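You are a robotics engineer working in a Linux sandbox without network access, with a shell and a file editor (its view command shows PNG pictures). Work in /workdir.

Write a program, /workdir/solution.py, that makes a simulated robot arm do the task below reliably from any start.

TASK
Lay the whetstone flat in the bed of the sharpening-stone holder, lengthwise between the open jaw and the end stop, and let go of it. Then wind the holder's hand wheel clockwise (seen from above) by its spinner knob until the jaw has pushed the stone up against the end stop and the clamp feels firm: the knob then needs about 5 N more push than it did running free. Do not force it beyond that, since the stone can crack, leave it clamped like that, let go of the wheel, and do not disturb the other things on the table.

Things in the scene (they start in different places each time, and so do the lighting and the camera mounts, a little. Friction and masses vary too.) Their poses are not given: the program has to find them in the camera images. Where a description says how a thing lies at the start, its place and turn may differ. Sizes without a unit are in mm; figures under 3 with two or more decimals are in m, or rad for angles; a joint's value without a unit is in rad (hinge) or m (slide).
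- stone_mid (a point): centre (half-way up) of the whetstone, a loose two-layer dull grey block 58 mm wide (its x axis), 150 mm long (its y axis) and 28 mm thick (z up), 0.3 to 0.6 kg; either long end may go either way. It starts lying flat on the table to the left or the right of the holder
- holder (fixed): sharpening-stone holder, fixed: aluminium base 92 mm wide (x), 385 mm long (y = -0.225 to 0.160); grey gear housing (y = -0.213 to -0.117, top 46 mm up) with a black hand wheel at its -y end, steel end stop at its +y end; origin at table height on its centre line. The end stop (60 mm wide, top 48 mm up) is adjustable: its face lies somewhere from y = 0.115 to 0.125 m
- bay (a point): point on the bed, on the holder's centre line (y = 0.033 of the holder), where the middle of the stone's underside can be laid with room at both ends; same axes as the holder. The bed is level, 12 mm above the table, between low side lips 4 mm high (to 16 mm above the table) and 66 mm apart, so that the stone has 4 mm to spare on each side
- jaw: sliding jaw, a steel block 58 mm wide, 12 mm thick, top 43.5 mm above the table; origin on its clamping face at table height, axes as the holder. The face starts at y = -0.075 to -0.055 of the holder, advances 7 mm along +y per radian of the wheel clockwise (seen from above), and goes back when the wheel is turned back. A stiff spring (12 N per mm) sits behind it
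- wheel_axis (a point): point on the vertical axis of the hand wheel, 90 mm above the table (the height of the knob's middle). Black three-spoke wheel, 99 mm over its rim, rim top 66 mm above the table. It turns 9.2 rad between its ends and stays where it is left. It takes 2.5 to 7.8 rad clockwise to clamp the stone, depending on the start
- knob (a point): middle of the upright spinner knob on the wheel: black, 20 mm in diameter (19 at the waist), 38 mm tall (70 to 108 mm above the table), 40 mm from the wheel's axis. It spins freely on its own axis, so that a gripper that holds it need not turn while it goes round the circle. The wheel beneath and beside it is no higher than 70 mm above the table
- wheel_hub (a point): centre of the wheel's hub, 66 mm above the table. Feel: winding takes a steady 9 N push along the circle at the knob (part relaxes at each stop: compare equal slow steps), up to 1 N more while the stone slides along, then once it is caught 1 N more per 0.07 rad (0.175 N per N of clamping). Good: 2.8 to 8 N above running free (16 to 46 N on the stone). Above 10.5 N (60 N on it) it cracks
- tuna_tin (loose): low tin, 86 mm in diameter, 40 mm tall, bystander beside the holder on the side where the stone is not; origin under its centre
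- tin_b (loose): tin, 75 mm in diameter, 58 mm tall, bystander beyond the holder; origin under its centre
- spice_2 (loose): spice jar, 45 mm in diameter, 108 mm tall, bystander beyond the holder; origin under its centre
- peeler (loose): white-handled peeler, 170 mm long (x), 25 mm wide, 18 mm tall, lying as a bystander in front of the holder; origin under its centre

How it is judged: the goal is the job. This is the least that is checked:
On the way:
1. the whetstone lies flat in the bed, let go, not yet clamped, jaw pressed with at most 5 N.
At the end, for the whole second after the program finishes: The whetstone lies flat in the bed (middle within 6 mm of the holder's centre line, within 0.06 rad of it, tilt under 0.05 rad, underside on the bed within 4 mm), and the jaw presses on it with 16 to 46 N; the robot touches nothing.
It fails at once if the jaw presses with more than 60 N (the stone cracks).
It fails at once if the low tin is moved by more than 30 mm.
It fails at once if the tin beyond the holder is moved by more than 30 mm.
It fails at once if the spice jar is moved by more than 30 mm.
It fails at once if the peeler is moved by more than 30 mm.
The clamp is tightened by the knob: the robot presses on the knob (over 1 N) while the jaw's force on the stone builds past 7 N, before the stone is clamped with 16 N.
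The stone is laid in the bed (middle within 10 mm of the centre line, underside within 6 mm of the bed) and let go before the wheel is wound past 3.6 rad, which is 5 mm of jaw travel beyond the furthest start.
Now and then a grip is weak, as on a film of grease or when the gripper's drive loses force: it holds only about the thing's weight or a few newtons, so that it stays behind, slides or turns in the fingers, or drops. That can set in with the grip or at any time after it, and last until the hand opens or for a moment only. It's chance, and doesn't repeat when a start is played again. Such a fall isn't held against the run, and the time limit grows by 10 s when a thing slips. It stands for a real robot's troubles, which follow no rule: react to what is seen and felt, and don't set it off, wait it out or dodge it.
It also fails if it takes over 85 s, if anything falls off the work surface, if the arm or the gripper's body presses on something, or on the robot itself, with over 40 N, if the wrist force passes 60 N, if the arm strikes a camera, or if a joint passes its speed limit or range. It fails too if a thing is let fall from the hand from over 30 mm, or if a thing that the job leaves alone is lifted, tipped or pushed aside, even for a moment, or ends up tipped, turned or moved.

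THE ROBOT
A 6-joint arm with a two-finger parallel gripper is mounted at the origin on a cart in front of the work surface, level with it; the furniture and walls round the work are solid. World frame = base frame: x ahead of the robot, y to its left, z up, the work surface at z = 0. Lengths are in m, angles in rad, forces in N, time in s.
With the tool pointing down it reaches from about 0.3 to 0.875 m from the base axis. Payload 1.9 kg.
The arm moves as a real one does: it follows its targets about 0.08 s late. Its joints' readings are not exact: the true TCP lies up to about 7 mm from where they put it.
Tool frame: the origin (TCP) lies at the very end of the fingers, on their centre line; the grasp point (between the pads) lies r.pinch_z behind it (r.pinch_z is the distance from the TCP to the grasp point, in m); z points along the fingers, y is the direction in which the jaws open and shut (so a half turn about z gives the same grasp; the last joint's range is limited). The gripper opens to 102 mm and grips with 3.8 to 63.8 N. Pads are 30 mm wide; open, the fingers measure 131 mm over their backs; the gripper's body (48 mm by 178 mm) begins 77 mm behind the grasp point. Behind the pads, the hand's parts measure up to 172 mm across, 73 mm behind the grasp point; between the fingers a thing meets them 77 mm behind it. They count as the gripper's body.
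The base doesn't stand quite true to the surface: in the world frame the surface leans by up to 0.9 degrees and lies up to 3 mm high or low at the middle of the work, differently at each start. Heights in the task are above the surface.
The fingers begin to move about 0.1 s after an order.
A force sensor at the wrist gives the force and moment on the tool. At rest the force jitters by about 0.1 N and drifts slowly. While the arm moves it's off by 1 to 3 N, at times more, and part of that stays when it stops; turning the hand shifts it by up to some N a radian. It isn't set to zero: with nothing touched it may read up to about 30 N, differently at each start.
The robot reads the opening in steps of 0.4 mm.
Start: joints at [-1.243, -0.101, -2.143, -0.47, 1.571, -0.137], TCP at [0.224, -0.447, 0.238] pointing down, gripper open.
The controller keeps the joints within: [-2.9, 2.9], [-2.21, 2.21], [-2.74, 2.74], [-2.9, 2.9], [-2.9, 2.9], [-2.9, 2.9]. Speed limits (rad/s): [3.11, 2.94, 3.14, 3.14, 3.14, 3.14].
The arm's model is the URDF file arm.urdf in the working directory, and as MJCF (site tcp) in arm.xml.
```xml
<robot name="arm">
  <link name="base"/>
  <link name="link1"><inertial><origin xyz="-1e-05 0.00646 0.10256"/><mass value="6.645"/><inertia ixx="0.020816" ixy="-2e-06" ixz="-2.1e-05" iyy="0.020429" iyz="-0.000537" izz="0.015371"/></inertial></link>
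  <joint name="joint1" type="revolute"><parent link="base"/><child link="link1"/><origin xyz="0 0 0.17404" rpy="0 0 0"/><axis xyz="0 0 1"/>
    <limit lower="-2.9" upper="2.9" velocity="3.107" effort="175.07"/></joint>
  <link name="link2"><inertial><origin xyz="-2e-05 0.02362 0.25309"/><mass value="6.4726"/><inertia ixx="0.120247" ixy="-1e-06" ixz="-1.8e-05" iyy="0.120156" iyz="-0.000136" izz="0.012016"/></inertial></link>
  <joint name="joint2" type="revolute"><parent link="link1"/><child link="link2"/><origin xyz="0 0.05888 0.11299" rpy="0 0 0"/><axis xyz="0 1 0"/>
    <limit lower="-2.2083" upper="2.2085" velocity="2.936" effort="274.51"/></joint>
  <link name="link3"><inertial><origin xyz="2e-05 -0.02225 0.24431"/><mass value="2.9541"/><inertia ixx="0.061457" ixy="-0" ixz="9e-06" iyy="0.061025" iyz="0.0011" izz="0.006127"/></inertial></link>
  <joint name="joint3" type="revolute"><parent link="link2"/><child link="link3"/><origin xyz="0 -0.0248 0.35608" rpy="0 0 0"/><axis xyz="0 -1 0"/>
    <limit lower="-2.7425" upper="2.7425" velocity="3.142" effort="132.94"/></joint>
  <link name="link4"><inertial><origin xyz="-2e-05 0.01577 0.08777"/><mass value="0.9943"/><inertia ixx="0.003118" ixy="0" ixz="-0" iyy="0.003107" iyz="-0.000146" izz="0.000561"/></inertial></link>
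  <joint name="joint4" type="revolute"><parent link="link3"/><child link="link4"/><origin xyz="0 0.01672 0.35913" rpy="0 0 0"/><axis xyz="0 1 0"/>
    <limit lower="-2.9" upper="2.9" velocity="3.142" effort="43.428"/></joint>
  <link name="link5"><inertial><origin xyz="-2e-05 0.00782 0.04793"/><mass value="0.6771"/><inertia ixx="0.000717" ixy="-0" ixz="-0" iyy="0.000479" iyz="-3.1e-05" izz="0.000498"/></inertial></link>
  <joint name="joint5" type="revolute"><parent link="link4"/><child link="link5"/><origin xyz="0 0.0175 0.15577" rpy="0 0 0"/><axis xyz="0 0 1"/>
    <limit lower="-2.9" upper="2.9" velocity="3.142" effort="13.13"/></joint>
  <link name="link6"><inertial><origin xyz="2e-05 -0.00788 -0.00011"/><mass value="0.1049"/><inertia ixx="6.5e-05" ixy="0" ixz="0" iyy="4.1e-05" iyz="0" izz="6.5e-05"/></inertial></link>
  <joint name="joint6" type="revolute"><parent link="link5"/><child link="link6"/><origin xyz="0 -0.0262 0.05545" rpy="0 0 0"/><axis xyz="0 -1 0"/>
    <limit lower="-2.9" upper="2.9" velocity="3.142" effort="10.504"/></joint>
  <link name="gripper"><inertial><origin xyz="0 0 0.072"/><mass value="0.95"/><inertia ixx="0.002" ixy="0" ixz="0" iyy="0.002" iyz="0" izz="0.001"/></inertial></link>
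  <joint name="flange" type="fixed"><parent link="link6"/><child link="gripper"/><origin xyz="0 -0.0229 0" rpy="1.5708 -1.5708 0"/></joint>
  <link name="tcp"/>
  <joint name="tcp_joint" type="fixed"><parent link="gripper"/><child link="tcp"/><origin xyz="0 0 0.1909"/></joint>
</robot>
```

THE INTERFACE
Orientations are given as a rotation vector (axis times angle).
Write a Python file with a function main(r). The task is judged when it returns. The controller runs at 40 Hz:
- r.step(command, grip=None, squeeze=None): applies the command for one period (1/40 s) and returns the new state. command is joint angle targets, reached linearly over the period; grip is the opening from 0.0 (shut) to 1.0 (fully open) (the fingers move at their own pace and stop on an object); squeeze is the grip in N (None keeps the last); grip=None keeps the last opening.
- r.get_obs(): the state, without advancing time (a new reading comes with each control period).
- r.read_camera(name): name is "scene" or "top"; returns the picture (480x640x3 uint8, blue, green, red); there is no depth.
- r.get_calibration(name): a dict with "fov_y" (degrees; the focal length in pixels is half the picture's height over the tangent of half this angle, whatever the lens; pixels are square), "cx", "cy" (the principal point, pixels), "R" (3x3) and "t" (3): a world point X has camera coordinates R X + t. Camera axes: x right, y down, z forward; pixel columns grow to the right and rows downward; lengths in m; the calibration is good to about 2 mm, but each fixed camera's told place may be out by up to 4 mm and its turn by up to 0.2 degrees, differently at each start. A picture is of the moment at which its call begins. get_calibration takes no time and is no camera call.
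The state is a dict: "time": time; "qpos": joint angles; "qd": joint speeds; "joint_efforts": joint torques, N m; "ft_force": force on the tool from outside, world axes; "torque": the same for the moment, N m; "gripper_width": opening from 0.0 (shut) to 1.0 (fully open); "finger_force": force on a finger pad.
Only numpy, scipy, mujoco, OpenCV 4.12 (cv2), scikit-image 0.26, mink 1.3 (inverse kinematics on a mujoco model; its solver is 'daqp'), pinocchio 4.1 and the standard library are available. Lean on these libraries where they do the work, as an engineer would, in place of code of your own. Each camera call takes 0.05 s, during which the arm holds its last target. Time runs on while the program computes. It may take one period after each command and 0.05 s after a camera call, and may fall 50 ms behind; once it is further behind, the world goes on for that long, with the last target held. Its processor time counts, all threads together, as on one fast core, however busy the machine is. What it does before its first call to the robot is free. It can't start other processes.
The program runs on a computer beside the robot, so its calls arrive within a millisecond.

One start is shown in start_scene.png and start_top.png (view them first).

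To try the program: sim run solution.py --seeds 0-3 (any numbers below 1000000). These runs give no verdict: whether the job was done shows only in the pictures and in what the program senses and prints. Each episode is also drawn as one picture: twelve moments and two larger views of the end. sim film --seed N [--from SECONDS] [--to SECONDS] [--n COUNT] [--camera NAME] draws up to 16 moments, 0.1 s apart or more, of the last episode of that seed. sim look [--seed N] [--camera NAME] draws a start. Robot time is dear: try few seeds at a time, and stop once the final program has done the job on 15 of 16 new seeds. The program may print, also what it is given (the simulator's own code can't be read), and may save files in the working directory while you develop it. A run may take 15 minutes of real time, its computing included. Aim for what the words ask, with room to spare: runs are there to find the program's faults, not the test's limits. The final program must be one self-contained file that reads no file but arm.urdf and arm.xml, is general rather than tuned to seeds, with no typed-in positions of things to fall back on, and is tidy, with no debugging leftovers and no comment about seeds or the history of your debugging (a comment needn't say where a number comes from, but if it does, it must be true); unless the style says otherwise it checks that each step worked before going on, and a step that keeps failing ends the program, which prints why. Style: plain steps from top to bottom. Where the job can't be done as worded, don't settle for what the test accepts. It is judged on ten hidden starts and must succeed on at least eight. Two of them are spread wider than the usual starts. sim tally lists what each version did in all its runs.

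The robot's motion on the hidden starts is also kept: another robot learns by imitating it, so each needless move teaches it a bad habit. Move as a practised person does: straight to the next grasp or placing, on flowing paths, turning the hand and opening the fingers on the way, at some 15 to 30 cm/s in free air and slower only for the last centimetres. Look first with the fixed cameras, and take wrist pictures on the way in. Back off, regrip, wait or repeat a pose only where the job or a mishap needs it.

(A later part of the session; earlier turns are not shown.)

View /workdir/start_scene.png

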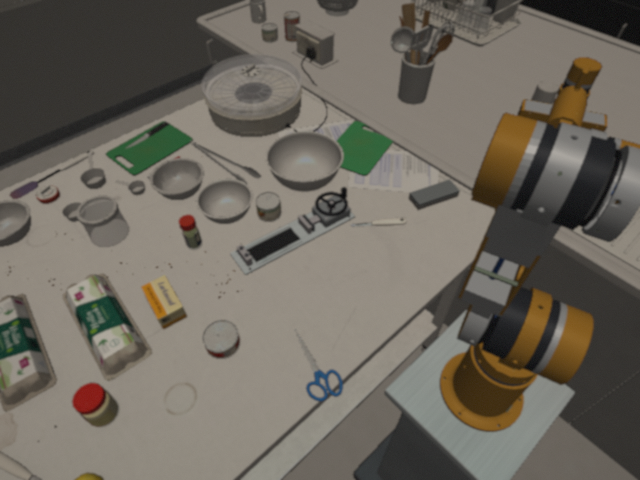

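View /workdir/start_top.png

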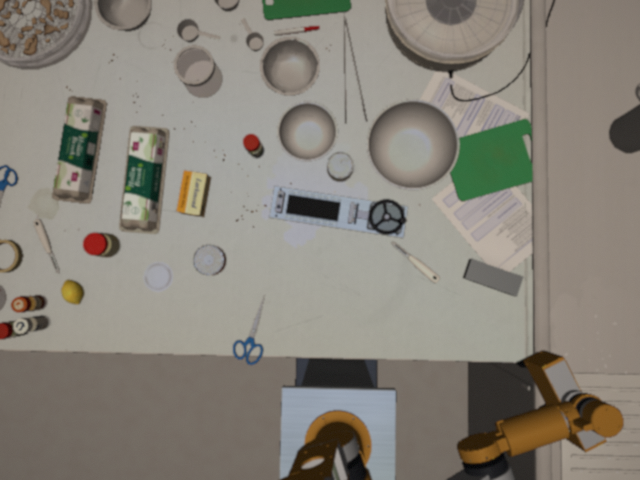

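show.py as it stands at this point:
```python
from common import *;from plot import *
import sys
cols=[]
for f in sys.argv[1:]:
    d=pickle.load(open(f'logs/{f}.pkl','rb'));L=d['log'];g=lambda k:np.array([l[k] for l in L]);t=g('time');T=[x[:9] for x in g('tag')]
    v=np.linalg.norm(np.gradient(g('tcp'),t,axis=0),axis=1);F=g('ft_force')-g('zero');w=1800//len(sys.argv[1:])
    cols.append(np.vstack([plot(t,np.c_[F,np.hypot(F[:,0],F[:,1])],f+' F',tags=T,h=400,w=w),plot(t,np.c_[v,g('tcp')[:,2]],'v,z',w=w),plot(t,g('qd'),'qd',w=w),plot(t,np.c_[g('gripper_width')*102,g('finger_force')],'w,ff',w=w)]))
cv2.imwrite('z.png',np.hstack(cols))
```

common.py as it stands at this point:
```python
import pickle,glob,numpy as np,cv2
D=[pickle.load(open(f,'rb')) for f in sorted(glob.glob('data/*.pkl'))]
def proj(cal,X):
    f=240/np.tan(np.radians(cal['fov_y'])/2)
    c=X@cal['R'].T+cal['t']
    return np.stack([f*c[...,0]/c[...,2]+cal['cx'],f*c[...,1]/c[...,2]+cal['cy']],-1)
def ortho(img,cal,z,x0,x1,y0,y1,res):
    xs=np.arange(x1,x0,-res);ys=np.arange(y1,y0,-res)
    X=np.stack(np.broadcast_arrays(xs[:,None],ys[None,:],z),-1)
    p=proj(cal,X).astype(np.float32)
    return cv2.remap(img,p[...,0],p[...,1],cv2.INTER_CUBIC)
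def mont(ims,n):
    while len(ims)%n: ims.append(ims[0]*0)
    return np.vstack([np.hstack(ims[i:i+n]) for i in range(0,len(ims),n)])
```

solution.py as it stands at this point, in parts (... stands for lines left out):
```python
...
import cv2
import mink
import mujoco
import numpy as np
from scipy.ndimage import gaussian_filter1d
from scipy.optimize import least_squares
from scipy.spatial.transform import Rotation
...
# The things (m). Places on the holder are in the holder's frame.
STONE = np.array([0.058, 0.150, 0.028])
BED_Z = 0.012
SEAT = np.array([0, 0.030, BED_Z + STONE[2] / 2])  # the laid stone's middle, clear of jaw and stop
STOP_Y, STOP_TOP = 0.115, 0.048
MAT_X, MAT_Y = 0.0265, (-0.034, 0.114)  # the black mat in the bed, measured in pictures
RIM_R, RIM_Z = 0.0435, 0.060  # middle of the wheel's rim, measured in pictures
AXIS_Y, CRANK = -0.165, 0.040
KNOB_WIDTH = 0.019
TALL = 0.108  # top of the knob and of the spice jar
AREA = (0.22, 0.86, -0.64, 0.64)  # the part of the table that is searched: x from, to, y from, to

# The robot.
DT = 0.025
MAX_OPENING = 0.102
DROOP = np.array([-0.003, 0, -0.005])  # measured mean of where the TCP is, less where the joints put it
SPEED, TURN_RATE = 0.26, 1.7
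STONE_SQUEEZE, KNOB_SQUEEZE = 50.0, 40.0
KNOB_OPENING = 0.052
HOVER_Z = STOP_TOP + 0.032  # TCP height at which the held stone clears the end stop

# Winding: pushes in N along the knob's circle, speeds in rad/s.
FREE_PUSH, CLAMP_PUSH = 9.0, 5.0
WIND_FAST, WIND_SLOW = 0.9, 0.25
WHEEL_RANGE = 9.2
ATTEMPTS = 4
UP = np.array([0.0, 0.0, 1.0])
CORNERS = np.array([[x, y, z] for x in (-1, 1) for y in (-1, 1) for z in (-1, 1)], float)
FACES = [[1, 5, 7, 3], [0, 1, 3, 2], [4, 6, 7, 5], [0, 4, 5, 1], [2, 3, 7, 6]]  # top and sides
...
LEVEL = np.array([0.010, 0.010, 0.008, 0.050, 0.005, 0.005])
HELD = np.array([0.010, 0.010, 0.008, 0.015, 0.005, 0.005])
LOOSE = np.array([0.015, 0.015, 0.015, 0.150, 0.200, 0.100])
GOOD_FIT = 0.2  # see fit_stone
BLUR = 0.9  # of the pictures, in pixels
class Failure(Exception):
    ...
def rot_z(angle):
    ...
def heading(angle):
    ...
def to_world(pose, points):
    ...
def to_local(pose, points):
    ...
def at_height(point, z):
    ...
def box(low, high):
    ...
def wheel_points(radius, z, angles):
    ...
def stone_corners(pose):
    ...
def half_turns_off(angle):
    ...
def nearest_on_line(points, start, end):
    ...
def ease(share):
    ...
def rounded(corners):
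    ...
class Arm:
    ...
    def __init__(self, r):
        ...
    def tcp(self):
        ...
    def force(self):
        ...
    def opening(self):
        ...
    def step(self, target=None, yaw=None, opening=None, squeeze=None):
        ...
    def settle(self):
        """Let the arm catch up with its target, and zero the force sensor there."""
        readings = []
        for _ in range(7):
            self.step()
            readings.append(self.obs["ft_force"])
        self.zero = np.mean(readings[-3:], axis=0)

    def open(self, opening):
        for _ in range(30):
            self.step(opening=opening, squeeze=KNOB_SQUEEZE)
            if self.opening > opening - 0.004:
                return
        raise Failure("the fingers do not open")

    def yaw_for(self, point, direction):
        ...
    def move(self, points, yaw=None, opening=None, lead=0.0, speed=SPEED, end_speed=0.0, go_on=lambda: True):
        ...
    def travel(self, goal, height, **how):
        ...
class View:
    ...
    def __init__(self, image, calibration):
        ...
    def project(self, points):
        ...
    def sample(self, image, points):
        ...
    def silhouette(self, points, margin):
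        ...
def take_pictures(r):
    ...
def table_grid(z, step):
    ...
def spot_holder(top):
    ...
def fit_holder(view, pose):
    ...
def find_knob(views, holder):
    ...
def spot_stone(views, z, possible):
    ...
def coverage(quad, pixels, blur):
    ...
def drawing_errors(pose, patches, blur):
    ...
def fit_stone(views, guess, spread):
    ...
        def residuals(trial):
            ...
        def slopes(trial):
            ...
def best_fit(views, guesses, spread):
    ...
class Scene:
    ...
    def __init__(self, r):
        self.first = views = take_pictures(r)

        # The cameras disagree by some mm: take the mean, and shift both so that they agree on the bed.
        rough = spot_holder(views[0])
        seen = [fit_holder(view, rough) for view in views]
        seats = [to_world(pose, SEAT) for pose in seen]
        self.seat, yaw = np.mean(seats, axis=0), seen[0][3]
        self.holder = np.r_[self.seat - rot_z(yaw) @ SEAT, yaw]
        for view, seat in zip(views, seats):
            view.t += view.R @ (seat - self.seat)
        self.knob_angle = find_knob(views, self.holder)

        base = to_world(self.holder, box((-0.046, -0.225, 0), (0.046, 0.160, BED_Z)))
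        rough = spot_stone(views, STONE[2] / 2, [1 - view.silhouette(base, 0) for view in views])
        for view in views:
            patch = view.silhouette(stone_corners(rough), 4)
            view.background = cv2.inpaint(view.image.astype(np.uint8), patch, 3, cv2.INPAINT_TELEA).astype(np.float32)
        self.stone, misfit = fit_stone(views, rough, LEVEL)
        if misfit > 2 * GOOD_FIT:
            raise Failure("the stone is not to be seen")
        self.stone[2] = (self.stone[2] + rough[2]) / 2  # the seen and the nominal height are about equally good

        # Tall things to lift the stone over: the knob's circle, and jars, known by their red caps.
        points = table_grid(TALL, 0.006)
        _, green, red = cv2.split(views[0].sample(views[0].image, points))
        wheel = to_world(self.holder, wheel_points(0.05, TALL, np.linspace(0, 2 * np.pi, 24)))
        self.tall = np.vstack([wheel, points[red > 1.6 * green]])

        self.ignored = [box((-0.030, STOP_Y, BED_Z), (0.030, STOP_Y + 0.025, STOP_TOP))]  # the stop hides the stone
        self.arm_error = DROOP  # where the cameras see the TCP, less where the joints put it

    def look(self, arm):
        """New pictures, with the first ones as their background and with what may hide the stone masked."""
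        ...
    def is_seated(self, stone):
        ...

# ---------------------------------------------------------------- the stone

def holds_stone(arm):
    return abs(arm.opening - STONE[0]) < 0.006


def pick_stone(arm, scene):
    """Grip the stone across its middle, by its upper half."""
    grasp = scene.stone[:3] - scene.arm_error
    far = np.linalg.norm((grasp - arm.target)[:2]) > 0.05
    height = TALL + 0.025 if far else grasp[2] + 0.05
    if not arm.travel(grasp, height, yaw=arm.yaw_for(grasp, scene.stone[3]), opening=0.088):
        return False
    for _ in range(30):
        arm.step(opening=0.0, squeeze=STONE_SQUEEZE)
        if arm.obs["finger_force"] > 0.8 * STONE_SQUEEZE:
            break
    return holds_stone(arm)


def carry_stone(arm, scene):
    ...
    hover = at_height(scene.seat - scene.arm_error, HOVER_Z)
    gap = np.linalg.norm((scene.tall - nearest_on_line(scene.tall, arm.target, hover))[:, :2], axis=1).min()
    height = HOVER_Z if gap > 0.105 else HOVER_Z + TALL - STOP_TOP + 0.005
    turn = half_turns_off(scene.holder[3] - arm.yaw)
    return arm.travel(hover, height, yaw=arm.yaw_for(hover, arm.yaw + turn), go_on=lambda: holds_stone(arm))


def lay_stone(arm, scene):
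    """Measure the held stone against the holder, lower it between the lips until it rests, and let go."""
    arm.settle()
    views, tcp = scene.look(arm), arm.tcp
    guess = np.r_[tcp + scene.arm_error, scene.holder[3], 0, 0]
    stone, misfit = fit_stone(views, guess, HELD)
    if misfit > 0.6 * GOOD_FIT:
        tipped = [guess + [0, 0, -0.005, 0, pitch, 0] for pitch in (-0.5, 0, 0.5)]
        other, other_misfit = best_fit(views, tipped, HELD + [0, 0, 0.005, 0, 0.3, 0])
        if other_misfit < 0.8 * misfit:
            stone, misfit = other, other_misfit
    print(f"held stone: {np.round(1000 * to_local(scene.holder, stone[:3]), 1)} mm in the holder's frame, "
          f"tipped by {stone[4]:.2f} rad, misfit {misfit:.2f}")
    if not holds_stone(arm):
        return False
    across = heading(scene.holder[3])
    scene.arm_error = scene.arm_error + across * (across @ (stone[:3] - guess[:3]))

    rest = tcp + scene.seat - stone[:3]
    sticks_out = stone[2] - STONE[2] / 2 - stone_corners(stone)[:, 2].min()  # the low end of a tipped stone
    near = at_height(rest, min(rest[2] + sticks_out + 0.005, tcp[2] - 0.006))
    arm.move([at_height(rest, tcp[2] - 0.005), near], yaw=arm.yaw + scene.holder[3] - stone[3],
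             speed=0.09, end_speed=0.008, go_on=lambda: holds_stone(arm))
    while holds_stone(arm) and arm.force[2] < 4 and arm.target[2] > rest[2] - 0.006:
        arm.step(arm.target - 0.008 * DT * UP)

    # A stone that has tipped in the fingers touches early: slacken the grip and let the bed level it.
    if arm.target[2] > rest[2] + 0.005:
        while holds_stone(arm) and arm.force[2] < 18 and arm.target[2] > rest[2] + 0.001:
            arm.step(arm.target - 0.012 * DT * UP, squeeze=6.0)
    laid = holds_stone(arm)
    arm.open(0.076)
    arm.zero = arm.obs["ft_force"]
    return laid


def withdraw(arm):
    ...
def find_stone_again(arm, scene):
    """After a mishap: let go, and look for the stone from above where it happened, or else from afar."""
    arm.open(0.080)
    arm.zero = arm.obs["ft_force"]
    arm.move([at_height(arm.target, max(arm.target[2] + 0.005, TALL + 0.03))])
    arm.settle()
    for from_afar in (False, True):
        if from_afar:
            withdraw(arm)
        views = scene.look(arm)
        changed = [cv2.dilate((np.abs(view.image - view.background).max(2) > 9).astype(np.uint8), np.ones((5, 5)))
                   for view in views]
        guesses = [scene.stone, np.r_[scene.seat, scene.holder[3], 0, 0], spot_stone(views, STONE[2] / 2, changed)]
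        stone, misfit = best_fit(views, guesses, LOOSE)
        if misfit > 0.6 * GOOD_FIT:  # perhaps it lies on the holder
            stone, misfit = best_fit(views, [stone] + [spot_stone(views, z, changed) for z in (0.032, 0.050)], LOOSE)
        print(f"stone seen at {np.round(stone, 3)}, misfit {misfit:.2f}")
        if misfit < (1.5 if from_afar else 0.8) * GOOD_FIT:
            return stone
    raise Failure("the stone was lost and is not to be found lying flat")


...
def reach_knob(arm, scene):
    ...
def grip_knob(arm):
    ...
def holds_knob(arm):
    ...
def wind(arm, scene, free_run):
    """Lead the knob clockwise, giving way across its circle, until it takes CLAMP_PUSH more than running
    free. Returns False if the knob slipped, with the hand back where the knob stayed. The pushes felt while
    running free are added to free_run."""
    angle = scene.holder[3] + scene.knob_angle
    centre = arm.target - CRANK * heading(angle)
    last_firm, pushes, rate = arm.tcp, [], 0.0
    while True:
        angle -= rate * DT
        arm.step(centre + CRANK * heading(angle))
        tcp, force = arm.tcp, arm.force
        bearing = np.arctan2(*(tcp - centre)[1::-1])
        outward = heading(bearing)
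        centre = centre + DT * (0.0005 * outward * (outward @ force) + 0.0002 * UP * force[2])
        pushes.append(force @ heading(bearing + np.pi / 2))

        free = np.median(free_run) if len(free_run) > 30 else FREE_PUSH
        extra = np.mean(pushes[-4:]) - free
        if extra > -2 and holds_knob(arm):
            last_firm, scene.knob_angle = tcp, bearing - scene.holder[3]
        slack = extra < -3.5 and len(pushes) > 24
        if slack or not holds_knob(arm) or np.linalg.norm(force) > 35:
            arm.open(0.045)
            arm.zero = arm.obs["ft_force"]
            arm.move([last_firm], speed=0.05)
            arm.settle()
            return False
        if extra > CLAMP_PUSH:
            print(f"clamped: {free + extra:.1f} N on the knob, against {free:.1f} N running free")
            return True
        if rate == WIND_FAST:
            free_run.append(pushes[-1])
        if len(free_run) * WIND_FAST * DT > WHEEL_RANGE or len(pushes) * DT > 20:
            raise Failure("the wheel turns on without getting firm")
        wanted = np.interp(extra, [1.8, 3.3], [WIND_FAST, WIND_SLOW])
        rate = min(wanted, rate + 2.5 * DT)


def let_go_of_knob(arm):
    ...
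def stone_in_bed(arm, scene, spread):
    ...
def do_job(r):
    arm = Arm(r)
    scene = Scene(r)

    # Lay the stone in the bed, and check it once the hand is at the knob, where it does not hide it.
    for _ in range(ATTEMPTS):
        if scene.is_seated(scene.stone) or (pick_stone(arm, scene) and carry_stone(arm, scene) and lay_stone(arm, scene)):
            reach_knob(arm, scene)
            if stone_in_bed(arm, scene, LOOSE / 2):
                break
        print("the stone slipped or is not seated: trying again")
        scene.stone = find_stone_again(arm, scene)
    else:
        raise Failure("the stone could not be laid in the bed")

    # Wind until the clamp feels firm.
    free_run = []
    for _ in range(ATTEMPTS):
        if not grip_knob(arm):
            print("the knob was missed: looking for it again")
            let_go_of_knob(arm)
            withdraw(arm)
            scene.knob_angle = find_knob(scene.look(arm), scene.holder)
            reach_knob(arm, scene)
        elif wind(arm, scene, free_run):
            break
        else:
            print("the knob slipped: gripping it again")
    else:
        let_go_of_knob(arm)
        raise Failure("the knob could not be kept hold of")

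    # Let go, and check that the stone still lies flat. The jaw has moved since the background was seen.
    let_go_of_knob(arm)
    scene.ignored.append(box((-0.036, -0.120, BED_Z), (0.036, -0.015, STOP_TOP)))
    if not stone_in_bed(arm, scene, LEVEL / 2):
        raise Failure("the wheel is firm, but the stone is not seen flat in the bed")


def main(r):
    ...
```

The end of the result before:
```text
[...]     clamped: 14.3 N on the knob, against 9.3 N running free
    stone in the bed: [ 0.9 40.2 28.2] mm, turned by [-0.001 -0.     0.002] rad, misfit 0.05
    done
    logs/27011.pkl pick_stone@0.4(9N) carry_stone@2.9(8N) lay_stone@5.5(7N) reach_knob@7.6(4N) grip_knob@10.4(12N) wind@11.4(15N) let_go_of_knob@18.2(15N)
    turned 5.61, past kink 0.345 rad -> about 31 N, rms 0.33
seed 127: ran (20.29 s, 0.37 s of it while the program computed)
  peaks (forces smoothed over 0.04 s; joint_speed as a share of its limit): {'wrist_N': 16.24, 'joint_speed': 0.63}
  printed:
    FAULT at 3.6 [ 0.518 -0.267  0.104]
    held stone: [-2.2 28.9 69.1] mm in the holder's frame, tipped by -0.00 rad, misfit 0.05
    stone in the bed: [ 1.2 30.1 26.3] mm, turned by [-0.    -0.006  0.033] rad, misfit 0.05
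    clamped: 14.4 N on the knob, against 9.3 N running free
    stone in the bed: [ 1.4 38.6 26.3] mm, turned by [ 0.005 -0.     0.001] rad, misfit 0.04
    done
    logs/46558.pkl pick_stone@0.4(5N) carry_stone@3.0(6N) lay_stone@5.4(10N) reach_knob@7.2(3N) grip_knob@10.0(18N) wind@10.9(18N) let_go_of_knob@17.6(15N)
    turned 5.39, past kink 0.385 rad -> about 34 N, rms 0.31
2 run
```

```bash
cd /workdir; python3 show.py 33851 59755; cat > pv.py <<'E'
from common import *
import sys
ims=[]
for a in sys.argv[1:]:
    f,k,x,y=a.split(',');P=pickle.load(open(f'logs/{f}.pkl','rb'))['pics']
    for n,im,c,_ in P[2*int(k):2*int(k)+2]:
        u=proj(c,np.array([float(x),float(y),0.02]));ims.append(cv2.convertScaleAbs(cv2.resize(cv2.getRectSubPix(im,(150,130),(u[0],u[1])),None,fx=3,fy=3,interpolation=2),alpha=1.4))
cv2.imwrite('z2.png',mont(ims,4))
E
python3 pv.py 17167,0,.45,-.19 17167,1,.45,-.19 33851,1,.53,.19 33851,2,.53,.1
```

View /workdir/z.png

View /workdir/z2.png

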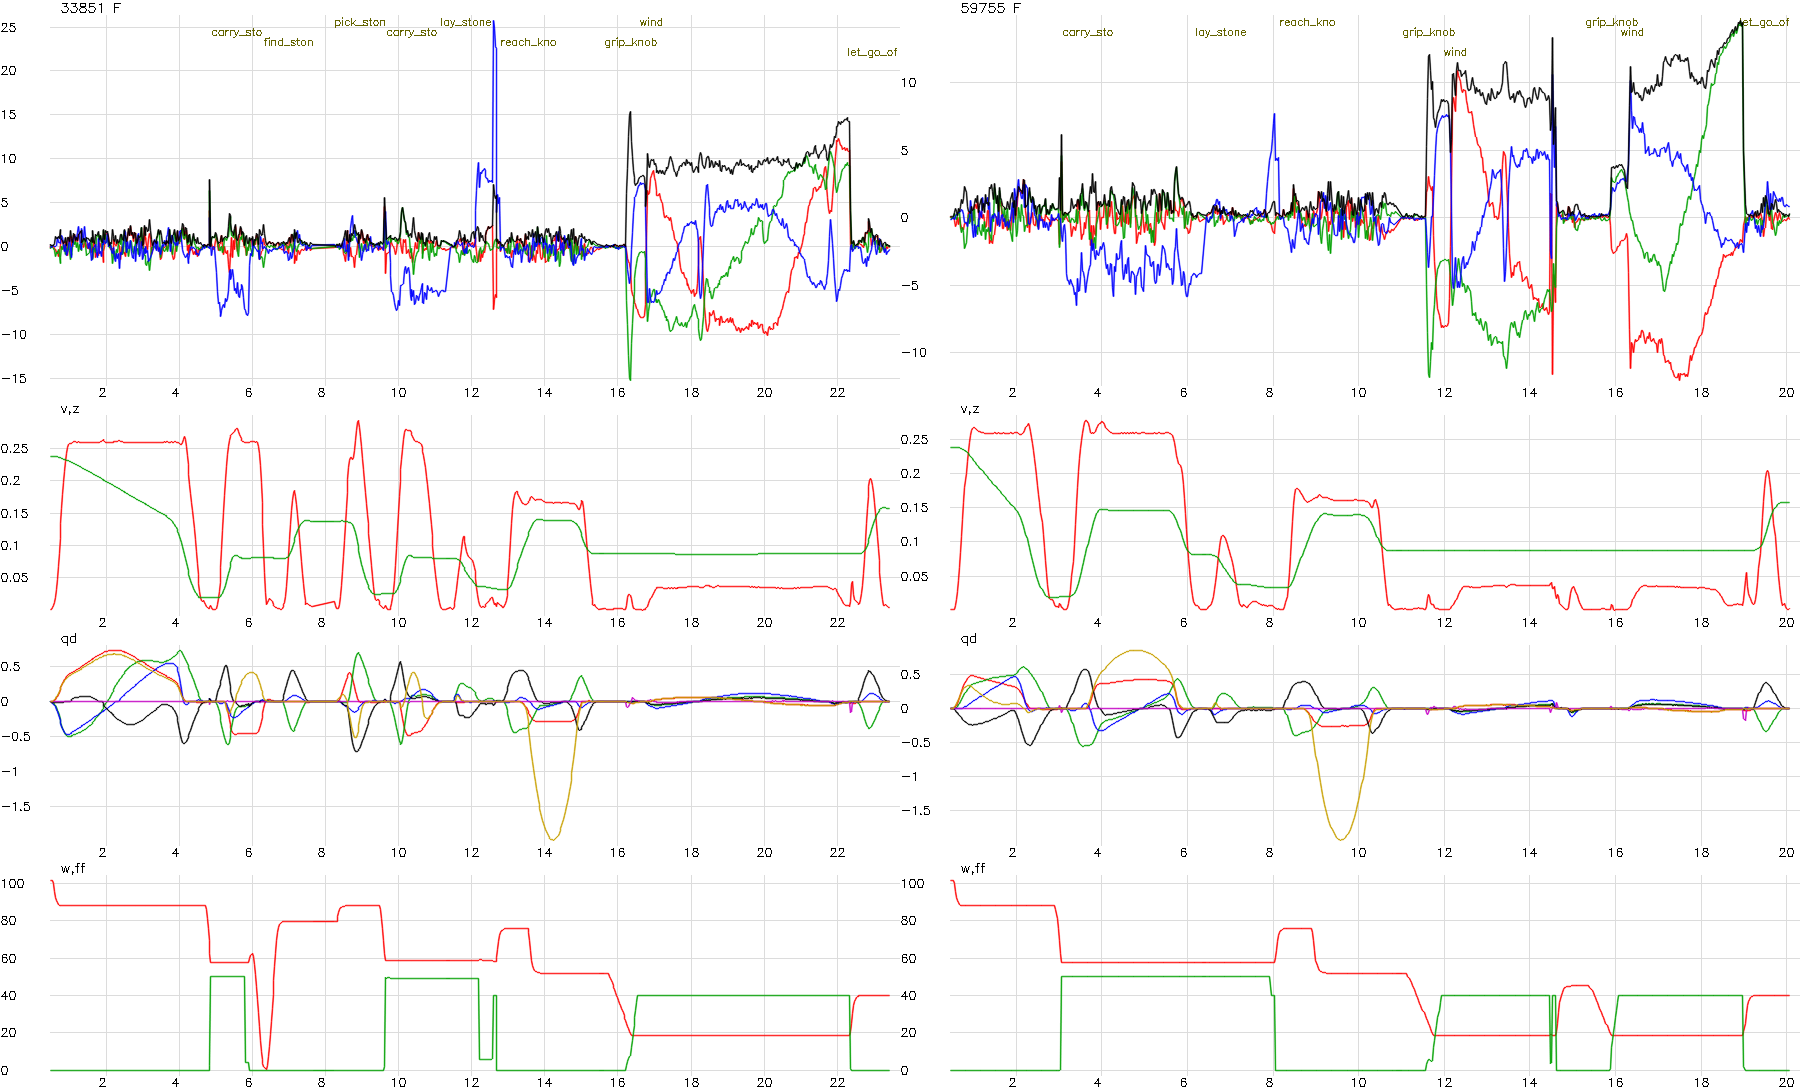

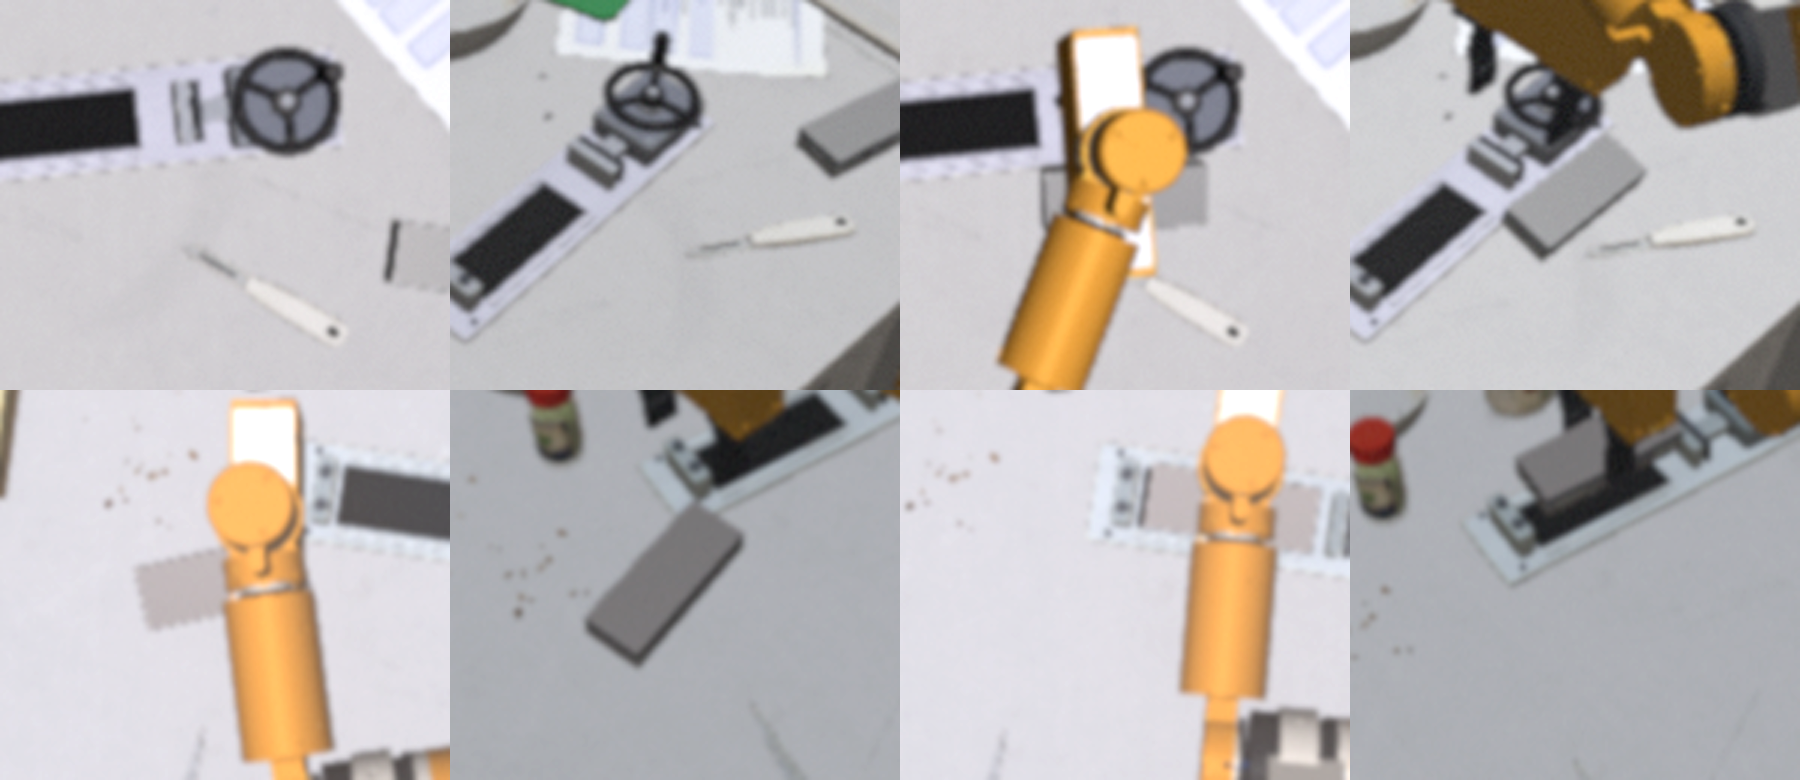

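```bash
cd /workdir; python3 - <<'E'
from common import *
from scipy.optimize import least_squares
out=[]
for f in glob.glob('logs/*'):
    W=[l for l in pickle.load(open(f,'rb'))['log'] if l['tag']=='wind']
    if len(W)<80: continue
    P=np.array([l['tcp'][:2] for l in W]);F=np.array([(l['ft_force']-l['zero'])[:2] for l in W])
    c=least_squares(lambda c:np.linalg.norm(P-c,axis=1)-.04,P.mean(0),loss='soft_l1',f_scale=.001).x
    fr=np.convolve((F*(P-c)).sum(1)/.04,np.ones(8)/8,'valid');out.append((abs(fr).max().round(1),abs(fr[30:]).max().round(1),abs(fr[-1]).round(1)))
print(np.array(sorted(out)).T)
s=open('solution.py').read()
def rep(a,b):
    global s
    assert a in s,a
    s=s.replace(a,b)
rep("self.step(opening=opening, squeeze=KNOB_SQUEEZE)\n            if self.opening > opening - 0.004:\n","self.step(opening=opening)\n            if self.opening > opening - 0.004:\n                self.zero = self.obs[\"ft_force\"]\n")
rep('''    def open(self, opening):
''','''    def open(self, opening):
        """Let go, and zero the force sensor with the hand empty."""
''')
for ind in ("    ","            "):
    s=s.replace("\n"+ind+'arm.zero = arm.obs["ft_force"]','')
rep('''AXIS_Y, CRANK = -0.165, 0.040
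''','''AXIS_Y, CRANK = -0.165, 0.040
HOLDER_PARTS = [  # half width, y from, y to, top
    (0.046, -0.225, 0.160, BED_Z + 0.001),  # base
    (0.050, -0.215, -0.115, 0.070),  # housing and wheel
    (0.029, -0.115, -0.055, 0.044),  # where the jaw starts
    (0.030, STOP_Y, STOP_Y + 0.025, STOP_TOP),  # end stop
]
''')
rep('''        # Tall things to lift the stone over: the knob's circle, and jars, known by their red caps.
        points = table_grid(TALL, 0.006)
        _, green, red = cv2.split(views[0].sample(views[0].image, points))
        wheel = to_world(self.holder, wheel_points(0.05, TALL, np.linspace(0, 2 * np.pi, 24)))
        self.tall = np.vstack([wheel, points[red > 1.6 * green]])
''','''        # Points on top of the things to keep clear of: the holder, its knob, and jars, known by their red caps.
        points = table_grid(TALL, 0.006)
        _, green, red = cv2.split(views[0].sample(views[0].image, points))
        parts = [[x, y, top] for half, start, end, top in HOLDER_PARTS
                 for x in np.linspace(-half, half, 12) for y in np.arange(start, end + 0.001, 0.005)]
        knob = [wheel_points(CRANK, TALL, self.knob_angle) + 0.010 * heading(angle) for angle in np.arange(8) * np.pi / 4]
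        self.obstacles = np.vstack([to_world(self.holder, parts + knob), points[red > 1.6 * green]])
''')
a=s.index("def pick_stone");b=s.index("def lay_stone")
s=s[:a]+'''def choose_grasp(scene):
    """Where to put the fingertips and how wide to open: the stone's middle, unless something is in the way."""
    lengthwise = Rotation.from_euler("ZXY", scene.stone[3:]).apply([0, 1, 0])
    for shift in (0, 0.015, -0.015, 0.030, -0.030, 0.045, -0.045, 0.055, -0.055, 0.064, -0.064):
        for opening, lift in ((0.088, 0), (0.076, 0), (0.076, 0.005)):
            grasp = scene.stone[:3] + shift * lengthwise + lift * UP
            x, y, z = to_local(np.r_[grasp, scene.stone[3]], scene.obstacles).T
            at_fingers = (np.abs(np.abs(x) - opening / 2 - 0.007) < 0.013) & (np.abs(y) < 0.021) & (z > -0.003)
            at_body = (np.abs(x) < 0.095) & (np.abs(y) < 0.030) & (z > 0.080)
            if not (at_fingers | at_body).any():
                return grasp, opening
    raise Failure("there is no room for the fingers round the stone")


def pick_stone(arm, scene):
    """Grip the stone across its width, by its upper half."""
    grasp, opening = choose_grasp(scene)
    yaw = arm.yaw_for(grasp, scene.stone[3])
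    scene.overhang = (scene.stone[:3] - grasp) @ heading(yaw + np.pi / 2)
    if not arm.travel(grasp - scene.arm_error, TALL + 0.025, yaw=yaw, opening=opening):
        return False
    for _ in range(30):
        arm.step(opening=0.0, squeeze=STONE_SQUEEZE)
        if arm.obs["finger_force"] > 0.8 * STONE_SQUEEZE:
            break
    return holds_stone(arm)


def carry_stone(arm, scene):
    """Bring the stone above the bed, no higher than the things on the way need."""
    yaw = arm.yaw_for(scene.seat, scene.holder[3])
    hover = at_height(scene.seat - scene.arm_error - scene.overhang * heading(yaw + np.pi / 2), HOVER_Z)
    gaps = np.linalg.norm((scene.obstacles - nearest_on_line(scene.obstacles, arm.target, hover))[:, :2], axis=1)
    highest = scene.obstacles[gaps < 0.105 + abs(scene.overhang), 2].max(initial=STOP_TOP)
    height = max(highest + HOVER_Z - STOP_TOP, arm.target[2] + 0.030)
    if not arm.travel(hover, height, yaw=yaw, go_on=lambda: holds_stone(arm)) and holds_stone(arm):
        print("the stone, tipped in the fingers, bumped into something: lifting it higher")
        arm.travel(hover + 0.050 * UP, height + 0.060, yaw=yaw, go_on=lambda: holds_stone(arm))
    return holds_stone(arm)


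'''+s[b:]
rep("np.r_[tcp + scene.arm_error,","np.r_[tcp + scene.arm_error + scene.overhang * heading(arm.yaw + np.pi / 2),")
rep('''less where the joints put it

    def look''','''less where the joints put it
        self.overhang = 0.0  # of the held stone's middle, along the pads

    def look''')
rep("last_firm, pushes, rate = arm.tcp, [], 0.0","last_firm, pushes, pulls, rate = arm.tcp, [], [], 0.0")
rep('''        centre = centre + DT * (0.0005 * outward * (outward @ force) + 0.0002 * UP * force[2])
        pushes.append(force @ heading(bearing + np.pi / 2))
''','''        pushes.append(force @ heading(bearing + np.pi / 2))
        pulls.append(force @ outward)
        centre = centre + DT * (0.0005 * pulls[-1] * outward + 0.0002 * force[2] * UP)
''')
rep('''        if extra > -2 and holds_knob(arm):
            last_firm, scene.knob_angle = tcp, bearing - scene.holder[3]
        slack = extra < -3.5 and len(pushes) > 24
        if slack or not holds_knob(arm) or np.linalg.norm(force) > 35:
''','''        sideways = abs(np.mean(pulls[-8:]))
        if extra > -2 and sideways < 9 and holds_knob(arm):
            last_firm, scene.knob_angle = tcp, bearing - scene.holder[3]

        # A knob that slides in the pads takes too little push, or wedges and pulls across the circle.
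        sliding = len(pushes) > 24 and (extra < -3.5 or sideways > 15)
        if sliding or not holds_knob(arm) or np.linalg.norm(force) > 35:
''')
rep('''    for _ in range(ATTEMPTS):
        if not grip_knob(arm):
            print("the knob was missed: looking for it again")
''','''    for attempt in range(ATTEMPTS):
        gripped = grip_knob(arm)
        if gripped and wind(arm, scene, free_run):
            break
        print("the knob slipped or was missed: trying again")
        if attempt > 0 or not gripped:
''')
rep('''        elif wind(arm, scene, free_run):
            break
        else:
            print("the knob slipped: gripping it again")
''','')
open('solution.py','w').write(s)
E
cat > mk.sh <<'E'
mk(){ (cat solution.py wrap.py fault.py; echo "TAG='$2';WHEN=\"$3\";DUR=$4;OPEN=$5"; echo "$6") > $1; }
E
. ./mk.sh
mk f1.py carry_stone "abs(arm.target[1])<0.22 and st['n']>25" 5 0.62
mk f4.py carry_stone "abs(arm.target[1]-0.0)<0.13 and st['n']>25" 5 0.62
mk f3.py carry_stone "st['n']>30" 14 0 "_c=choose_grasp
def choose_grasp(sc):
    g,o=_c(sc);sc.__dict__['n']=sc.__dict__.get('n',0)+1
    if sc.n==1: sc.stone[:3]+=0.02*heading(sc.stone[3]+np.pi/2);g,o=_c(sc)
    return g,o"
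(sim run f1.py --seeds 120-120; sim run f4.py --seeds 128-131; sim run f3.py --seeds 126-127) | grep -v drawn
```

```text
[[ 4.8  5.   5.1  6.   6.1  6.2  6.3  6.7  7.1  7.1  7.1  7.4  7.5  7.5
   7.7  7.8  7.8  7.9  8.5  8.5  8.6 11.8 14.3]
 [ 4.8  5.   5.1  5.9  6.1  6.2  6.3  6.7  7.1  7.1  7.1  7.4  6.9  7.5
   6.6  7.8  7.8  5.6  8.2  8.5  8.6  9.4  9.3]
 [ 0.7  1.5  3.   3.5  2.8  2.1  2.5  2.5  0.1  0.7  3.1  3.3  3.   1.2
   2.6  2.4  3.5  2.1  3.   2.9  3.7  2.7  4.7]]
seed 120: ran (7.07 s, 0.79 s of it while the program computed)
  peaks (forces smoothed over 0.04 s; joint_speed as a share of its limit): {'wrist_N': 4.81, 'joint_speed': 0.41}
  printed:
    FAULT at 3.77 [ 0.45  -0.243  0.141]
    the stone slipped or is not seated: trying again
    stone seen at [ 0.452 -0.191  0.015  0.052  0.005 -0.018], misfit 0.11
    stopped: there is no room for the fingers round the stone
    logs/17167.pkl pick_stone@0.5(7N) carry_stone@2.4(6N) find_stone_again@4.3(1N)
1 run
seed 128: ran (26.58 s, 1.23 s of it while the program computed)
  peaks (forces smoothed over 0.04 s; joint_speed as a share of its limit): {'wrist_N': 29.77, 'joint_speed': 0.63}
  printed:
    FAULT at 6.21 [0.452 0.149 0.08 ]
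    the stone slipped or is not seated: trying again
    stone seen at [ 0.4    0.097  0.022  0.18   0.04  -0.196], misfit 0.05
    held stone: [-2.4 31.2 75.5] mm in the holder's frame, tipped by -0.00 rad, misfit 0.13
    stone in the bed: [ 3.  29.9 27.1] mm, turned by [-0.014  0.003  0.042] rad, misfit 0.06
    clamped: 14.6 N on the knob, against 9.5 N running free
    stone in the bed: [ 3.  39.2 25.1] mm, turned by [-0.002  0.     0.   ] rad, misfit 0.07
    done
    logs/38432.pkl pick_stone@0.5(4N) carry_stone@4.9(8N) find_stone_again@6.7(9N) pick_stone@8.6(4N) carry_stone@10.1(9N) lay_stone@11.4(42N) reach_knob@12.8(4N) grip_knob@15.6(18N) wind@16.6(22N) let_go_of_knob@23.9(15N)
    turned 5.90, past kink 0.397 rad -> about 35 N, rms 0.36
seed 129: ran (26.46 s, 0.98 s of it while the program computed)
  peaks (forces smoothed over 0.04 s; joint_speed as a share of its limit): {'wrist_N': 15.91, 'joint_speed': 0.49}
  printed:
    FAULT at 5.58 [0.607 0.153 0.142]
    the stone slipped or is not seated: trying again
    stone seen at [0.604 0.073 0.021 0.326 0.02  0.225], misfit 0.05
    held stone: [ 1.5 30.9 72.6] mm in the holder's frame, tipped by 0.00 rad, misfit 0.09
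    stone in the bed: [-1.9 30.7 26.4] mm, turned by [-0.015  0.005  0.019] rad, misfit 0.06
    clamped: 14.4 N on the knob, against 9.3 N running free
    stone in the bed: [-2.4 40.7 24.7] mm, turned by [ 0.004 -0.    -0.   ] rad, misfit 0.05
    done
    logs/13330.pkl pick_stone@0.5(3N) carry_stone@4.6(6N) find_stone_again@6.1(2N) pick_stone@7.6(5N) carry_stone@8.9(6N) lay_stone@10.2(10N) reach_knob@11.8(3N) grip_knob@14.8(10N) wind@15.7(17N) let_go_of_knob@23.8(16N)
    turned 6.73, past kink 0.336 rad -> about 30 N, rms 0.36
seed 130: ran (26.2 s, 1.82 s of it while the program computed)
  peaks (forces smoothed over 0.04 s; joint_speed as a share of its limit): {'wrist_N': 17.94, 'joint_speed': 0.45}
  printed:
    FAULT at 4.33 [ 0.534 -0.156  0.141]
    the stone slipped or is not seated: trying again
    stone seen at [ 0.642 -0.095  0.014  2.264  0.008  0.013], misfit 0.14
    held stone: [-0.5 29.2 73.2] mm in the holder's frame, tipped by -0.00 rad, misfit 0.16
    stone in the bed: [-0.4 31.7 27.6] mm, turned by [0.013 0.047 0.03 ] rad, misfit 0.13
    clamped: 14.4 N on the knob, against 9.4 N running free
    stone in the bed: [ 0.8 36.1 26.9] mm, turned by [-0.011  0.     0.002] rad, misfit 0.11
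    done
    logs/31604.pkl pick_stone@0.5(4N) carry_stone@3.1(6N) find_stone_again@4.8(2N) pick_stone@7.0(3N) carry_stone@8.7(6N) lay_stone@10.3(9N) reach_knob@12.6(4N) grip_knob@15.5(18N) wind@16.4(22N) let_go_of_knob@23.5(15N)
    turned 5.81, past kink 0.335 rad -> about 30 N, rms 0.33
seed 131: ran (24.55 s, 1.52 s of it while the program computed)
  peaks (forces smoothed over 0.04 s; joint_speed as a share of its limit): {'wrist_N': 15.43, 'joint_speed': 0.63}
  printed:
    FAULT at 3.92 [ 0.48  -0.149  0.141]
    the stone slipped or is not seated: trying again
    stone seen at [ 0.43  -0.064  0.015  0.095  0.017 -0.042], misfit 0.12
    held stone: [-2.8 28.7 73.6] mm in the holder's frame, tipped by -0.00 rad, misfit 0.09
    stone in the bed: [ 1.3 30.7 26.2] mm, turned by [-0.008  0.002 -0.029] rad, misfit 0.06
    clamped: 14.2 N on the knob, against 9.2 N running free
    stone in the bed: [ 0.5 38.8 25.7] mm, turned by [-0.001 -0.    -0.   ] rad, misfit 0.05
    done
    logs/34726.pkl pick_stone@0.5(4N) carry_stone@2.6(5N) find_stone_again@4.4(1N) pick_stone@6.5(5N) carry_stone@8.1(6N) lay_stone@9.8(7N) reach_knob@11.6(3N) grip_knob@14.4(15N) wind@15.4(16N) let_go_of_knob@21.9(16N)
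    turned 5.23, past kink 0.341 rad -> about 31 N, rms 0.38
4 run
seed 126: ran (26.32 s, 0.7 s of it while the program computed)
  peaks (forces smoothed over 0.04 s; joint_speed as a share of its limit): {'wrist_N': 47.21, 'joint_speed': 0.46}
  printed:
    FAULT at 3.58 [ 0.522 -0.347  0.134]
    the stone, tipped in the fingers, bumped into something: lifting it higher
    held stone: [-0.   3.2 82.4] mm in the holder's frame, tipped by 0.59 rad, misfit 0.11
    stone in the bed: [ 1.4 11.3 27.1] mm, turned by [ 0.048 -0.005  0.029] rad, misfit 0.08
    clamped: 14.4 N on the knob, against 9.3 N running free
    stone in the bed: [ 3.9 39.6 26.3] mm, turned by [-0.003  0.     0.001] rad, misfit 0.06
    done
    logs/27011.pkl pick_stone@0.4(9N) carry_stone@2.9(56N) lay_stone@5.4(22N) reach_knob@13.1(5N) grip_knob@15.9(11N) wind@16.8(15N) let_go_of_knob@23.7(15N)
    turned 5.60, past kink 0.339 rad -> about 31 N, rms 0.43
seed 127: ran (26.25 s, 1.12 s of it while the program computed)
  peaks (forces smoothed over 0.04 s; joint_speed as a share of its limit): {'wrist_N': 18.78, 'joint_speed': 0.63}
  printed:
    FAULT at 3.7 [ 0.503 -0.244  0.133]
    the stone, tipped in the fingers, bumped into something: lifting it higher
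    held stone: [-12.   22.8 103.4] mm in the holder's frame, tipped by 0.76 rad, misfit 0.18
    the stone slipped or is not seated: trying again
    stone seen at [ 0.53   0.047  0.024  0.189 -0.028  0.01 ], misfit 0.07
    stone in the bed: [-1.6 12.5 26.5] mm, turned by [-0.039  0.009  0.038] rad, misfit 0.05
    clamped: 14.3 N on the knob, against 9.2 N running free
    stone in the bed: [-3.4 38.8 26.3] mm, turned by [ 0.003 -0.    -0.   ] rad, misfit 0.03
    done
    logs/46558.pkl pick_stone@0.5(5N) carry_stone@3.0(24N) lay_stone@5.9(5N) find_stone_again@12.2(2N) reach_knob@13.9(4N) grip_knob@16.1(18N) wind@17.1(18N) let_go_of_knob@23.6(15N)
    turned 5.36, past kink 0.345 rad -> about 31 N, rms 0.41
2 run
```

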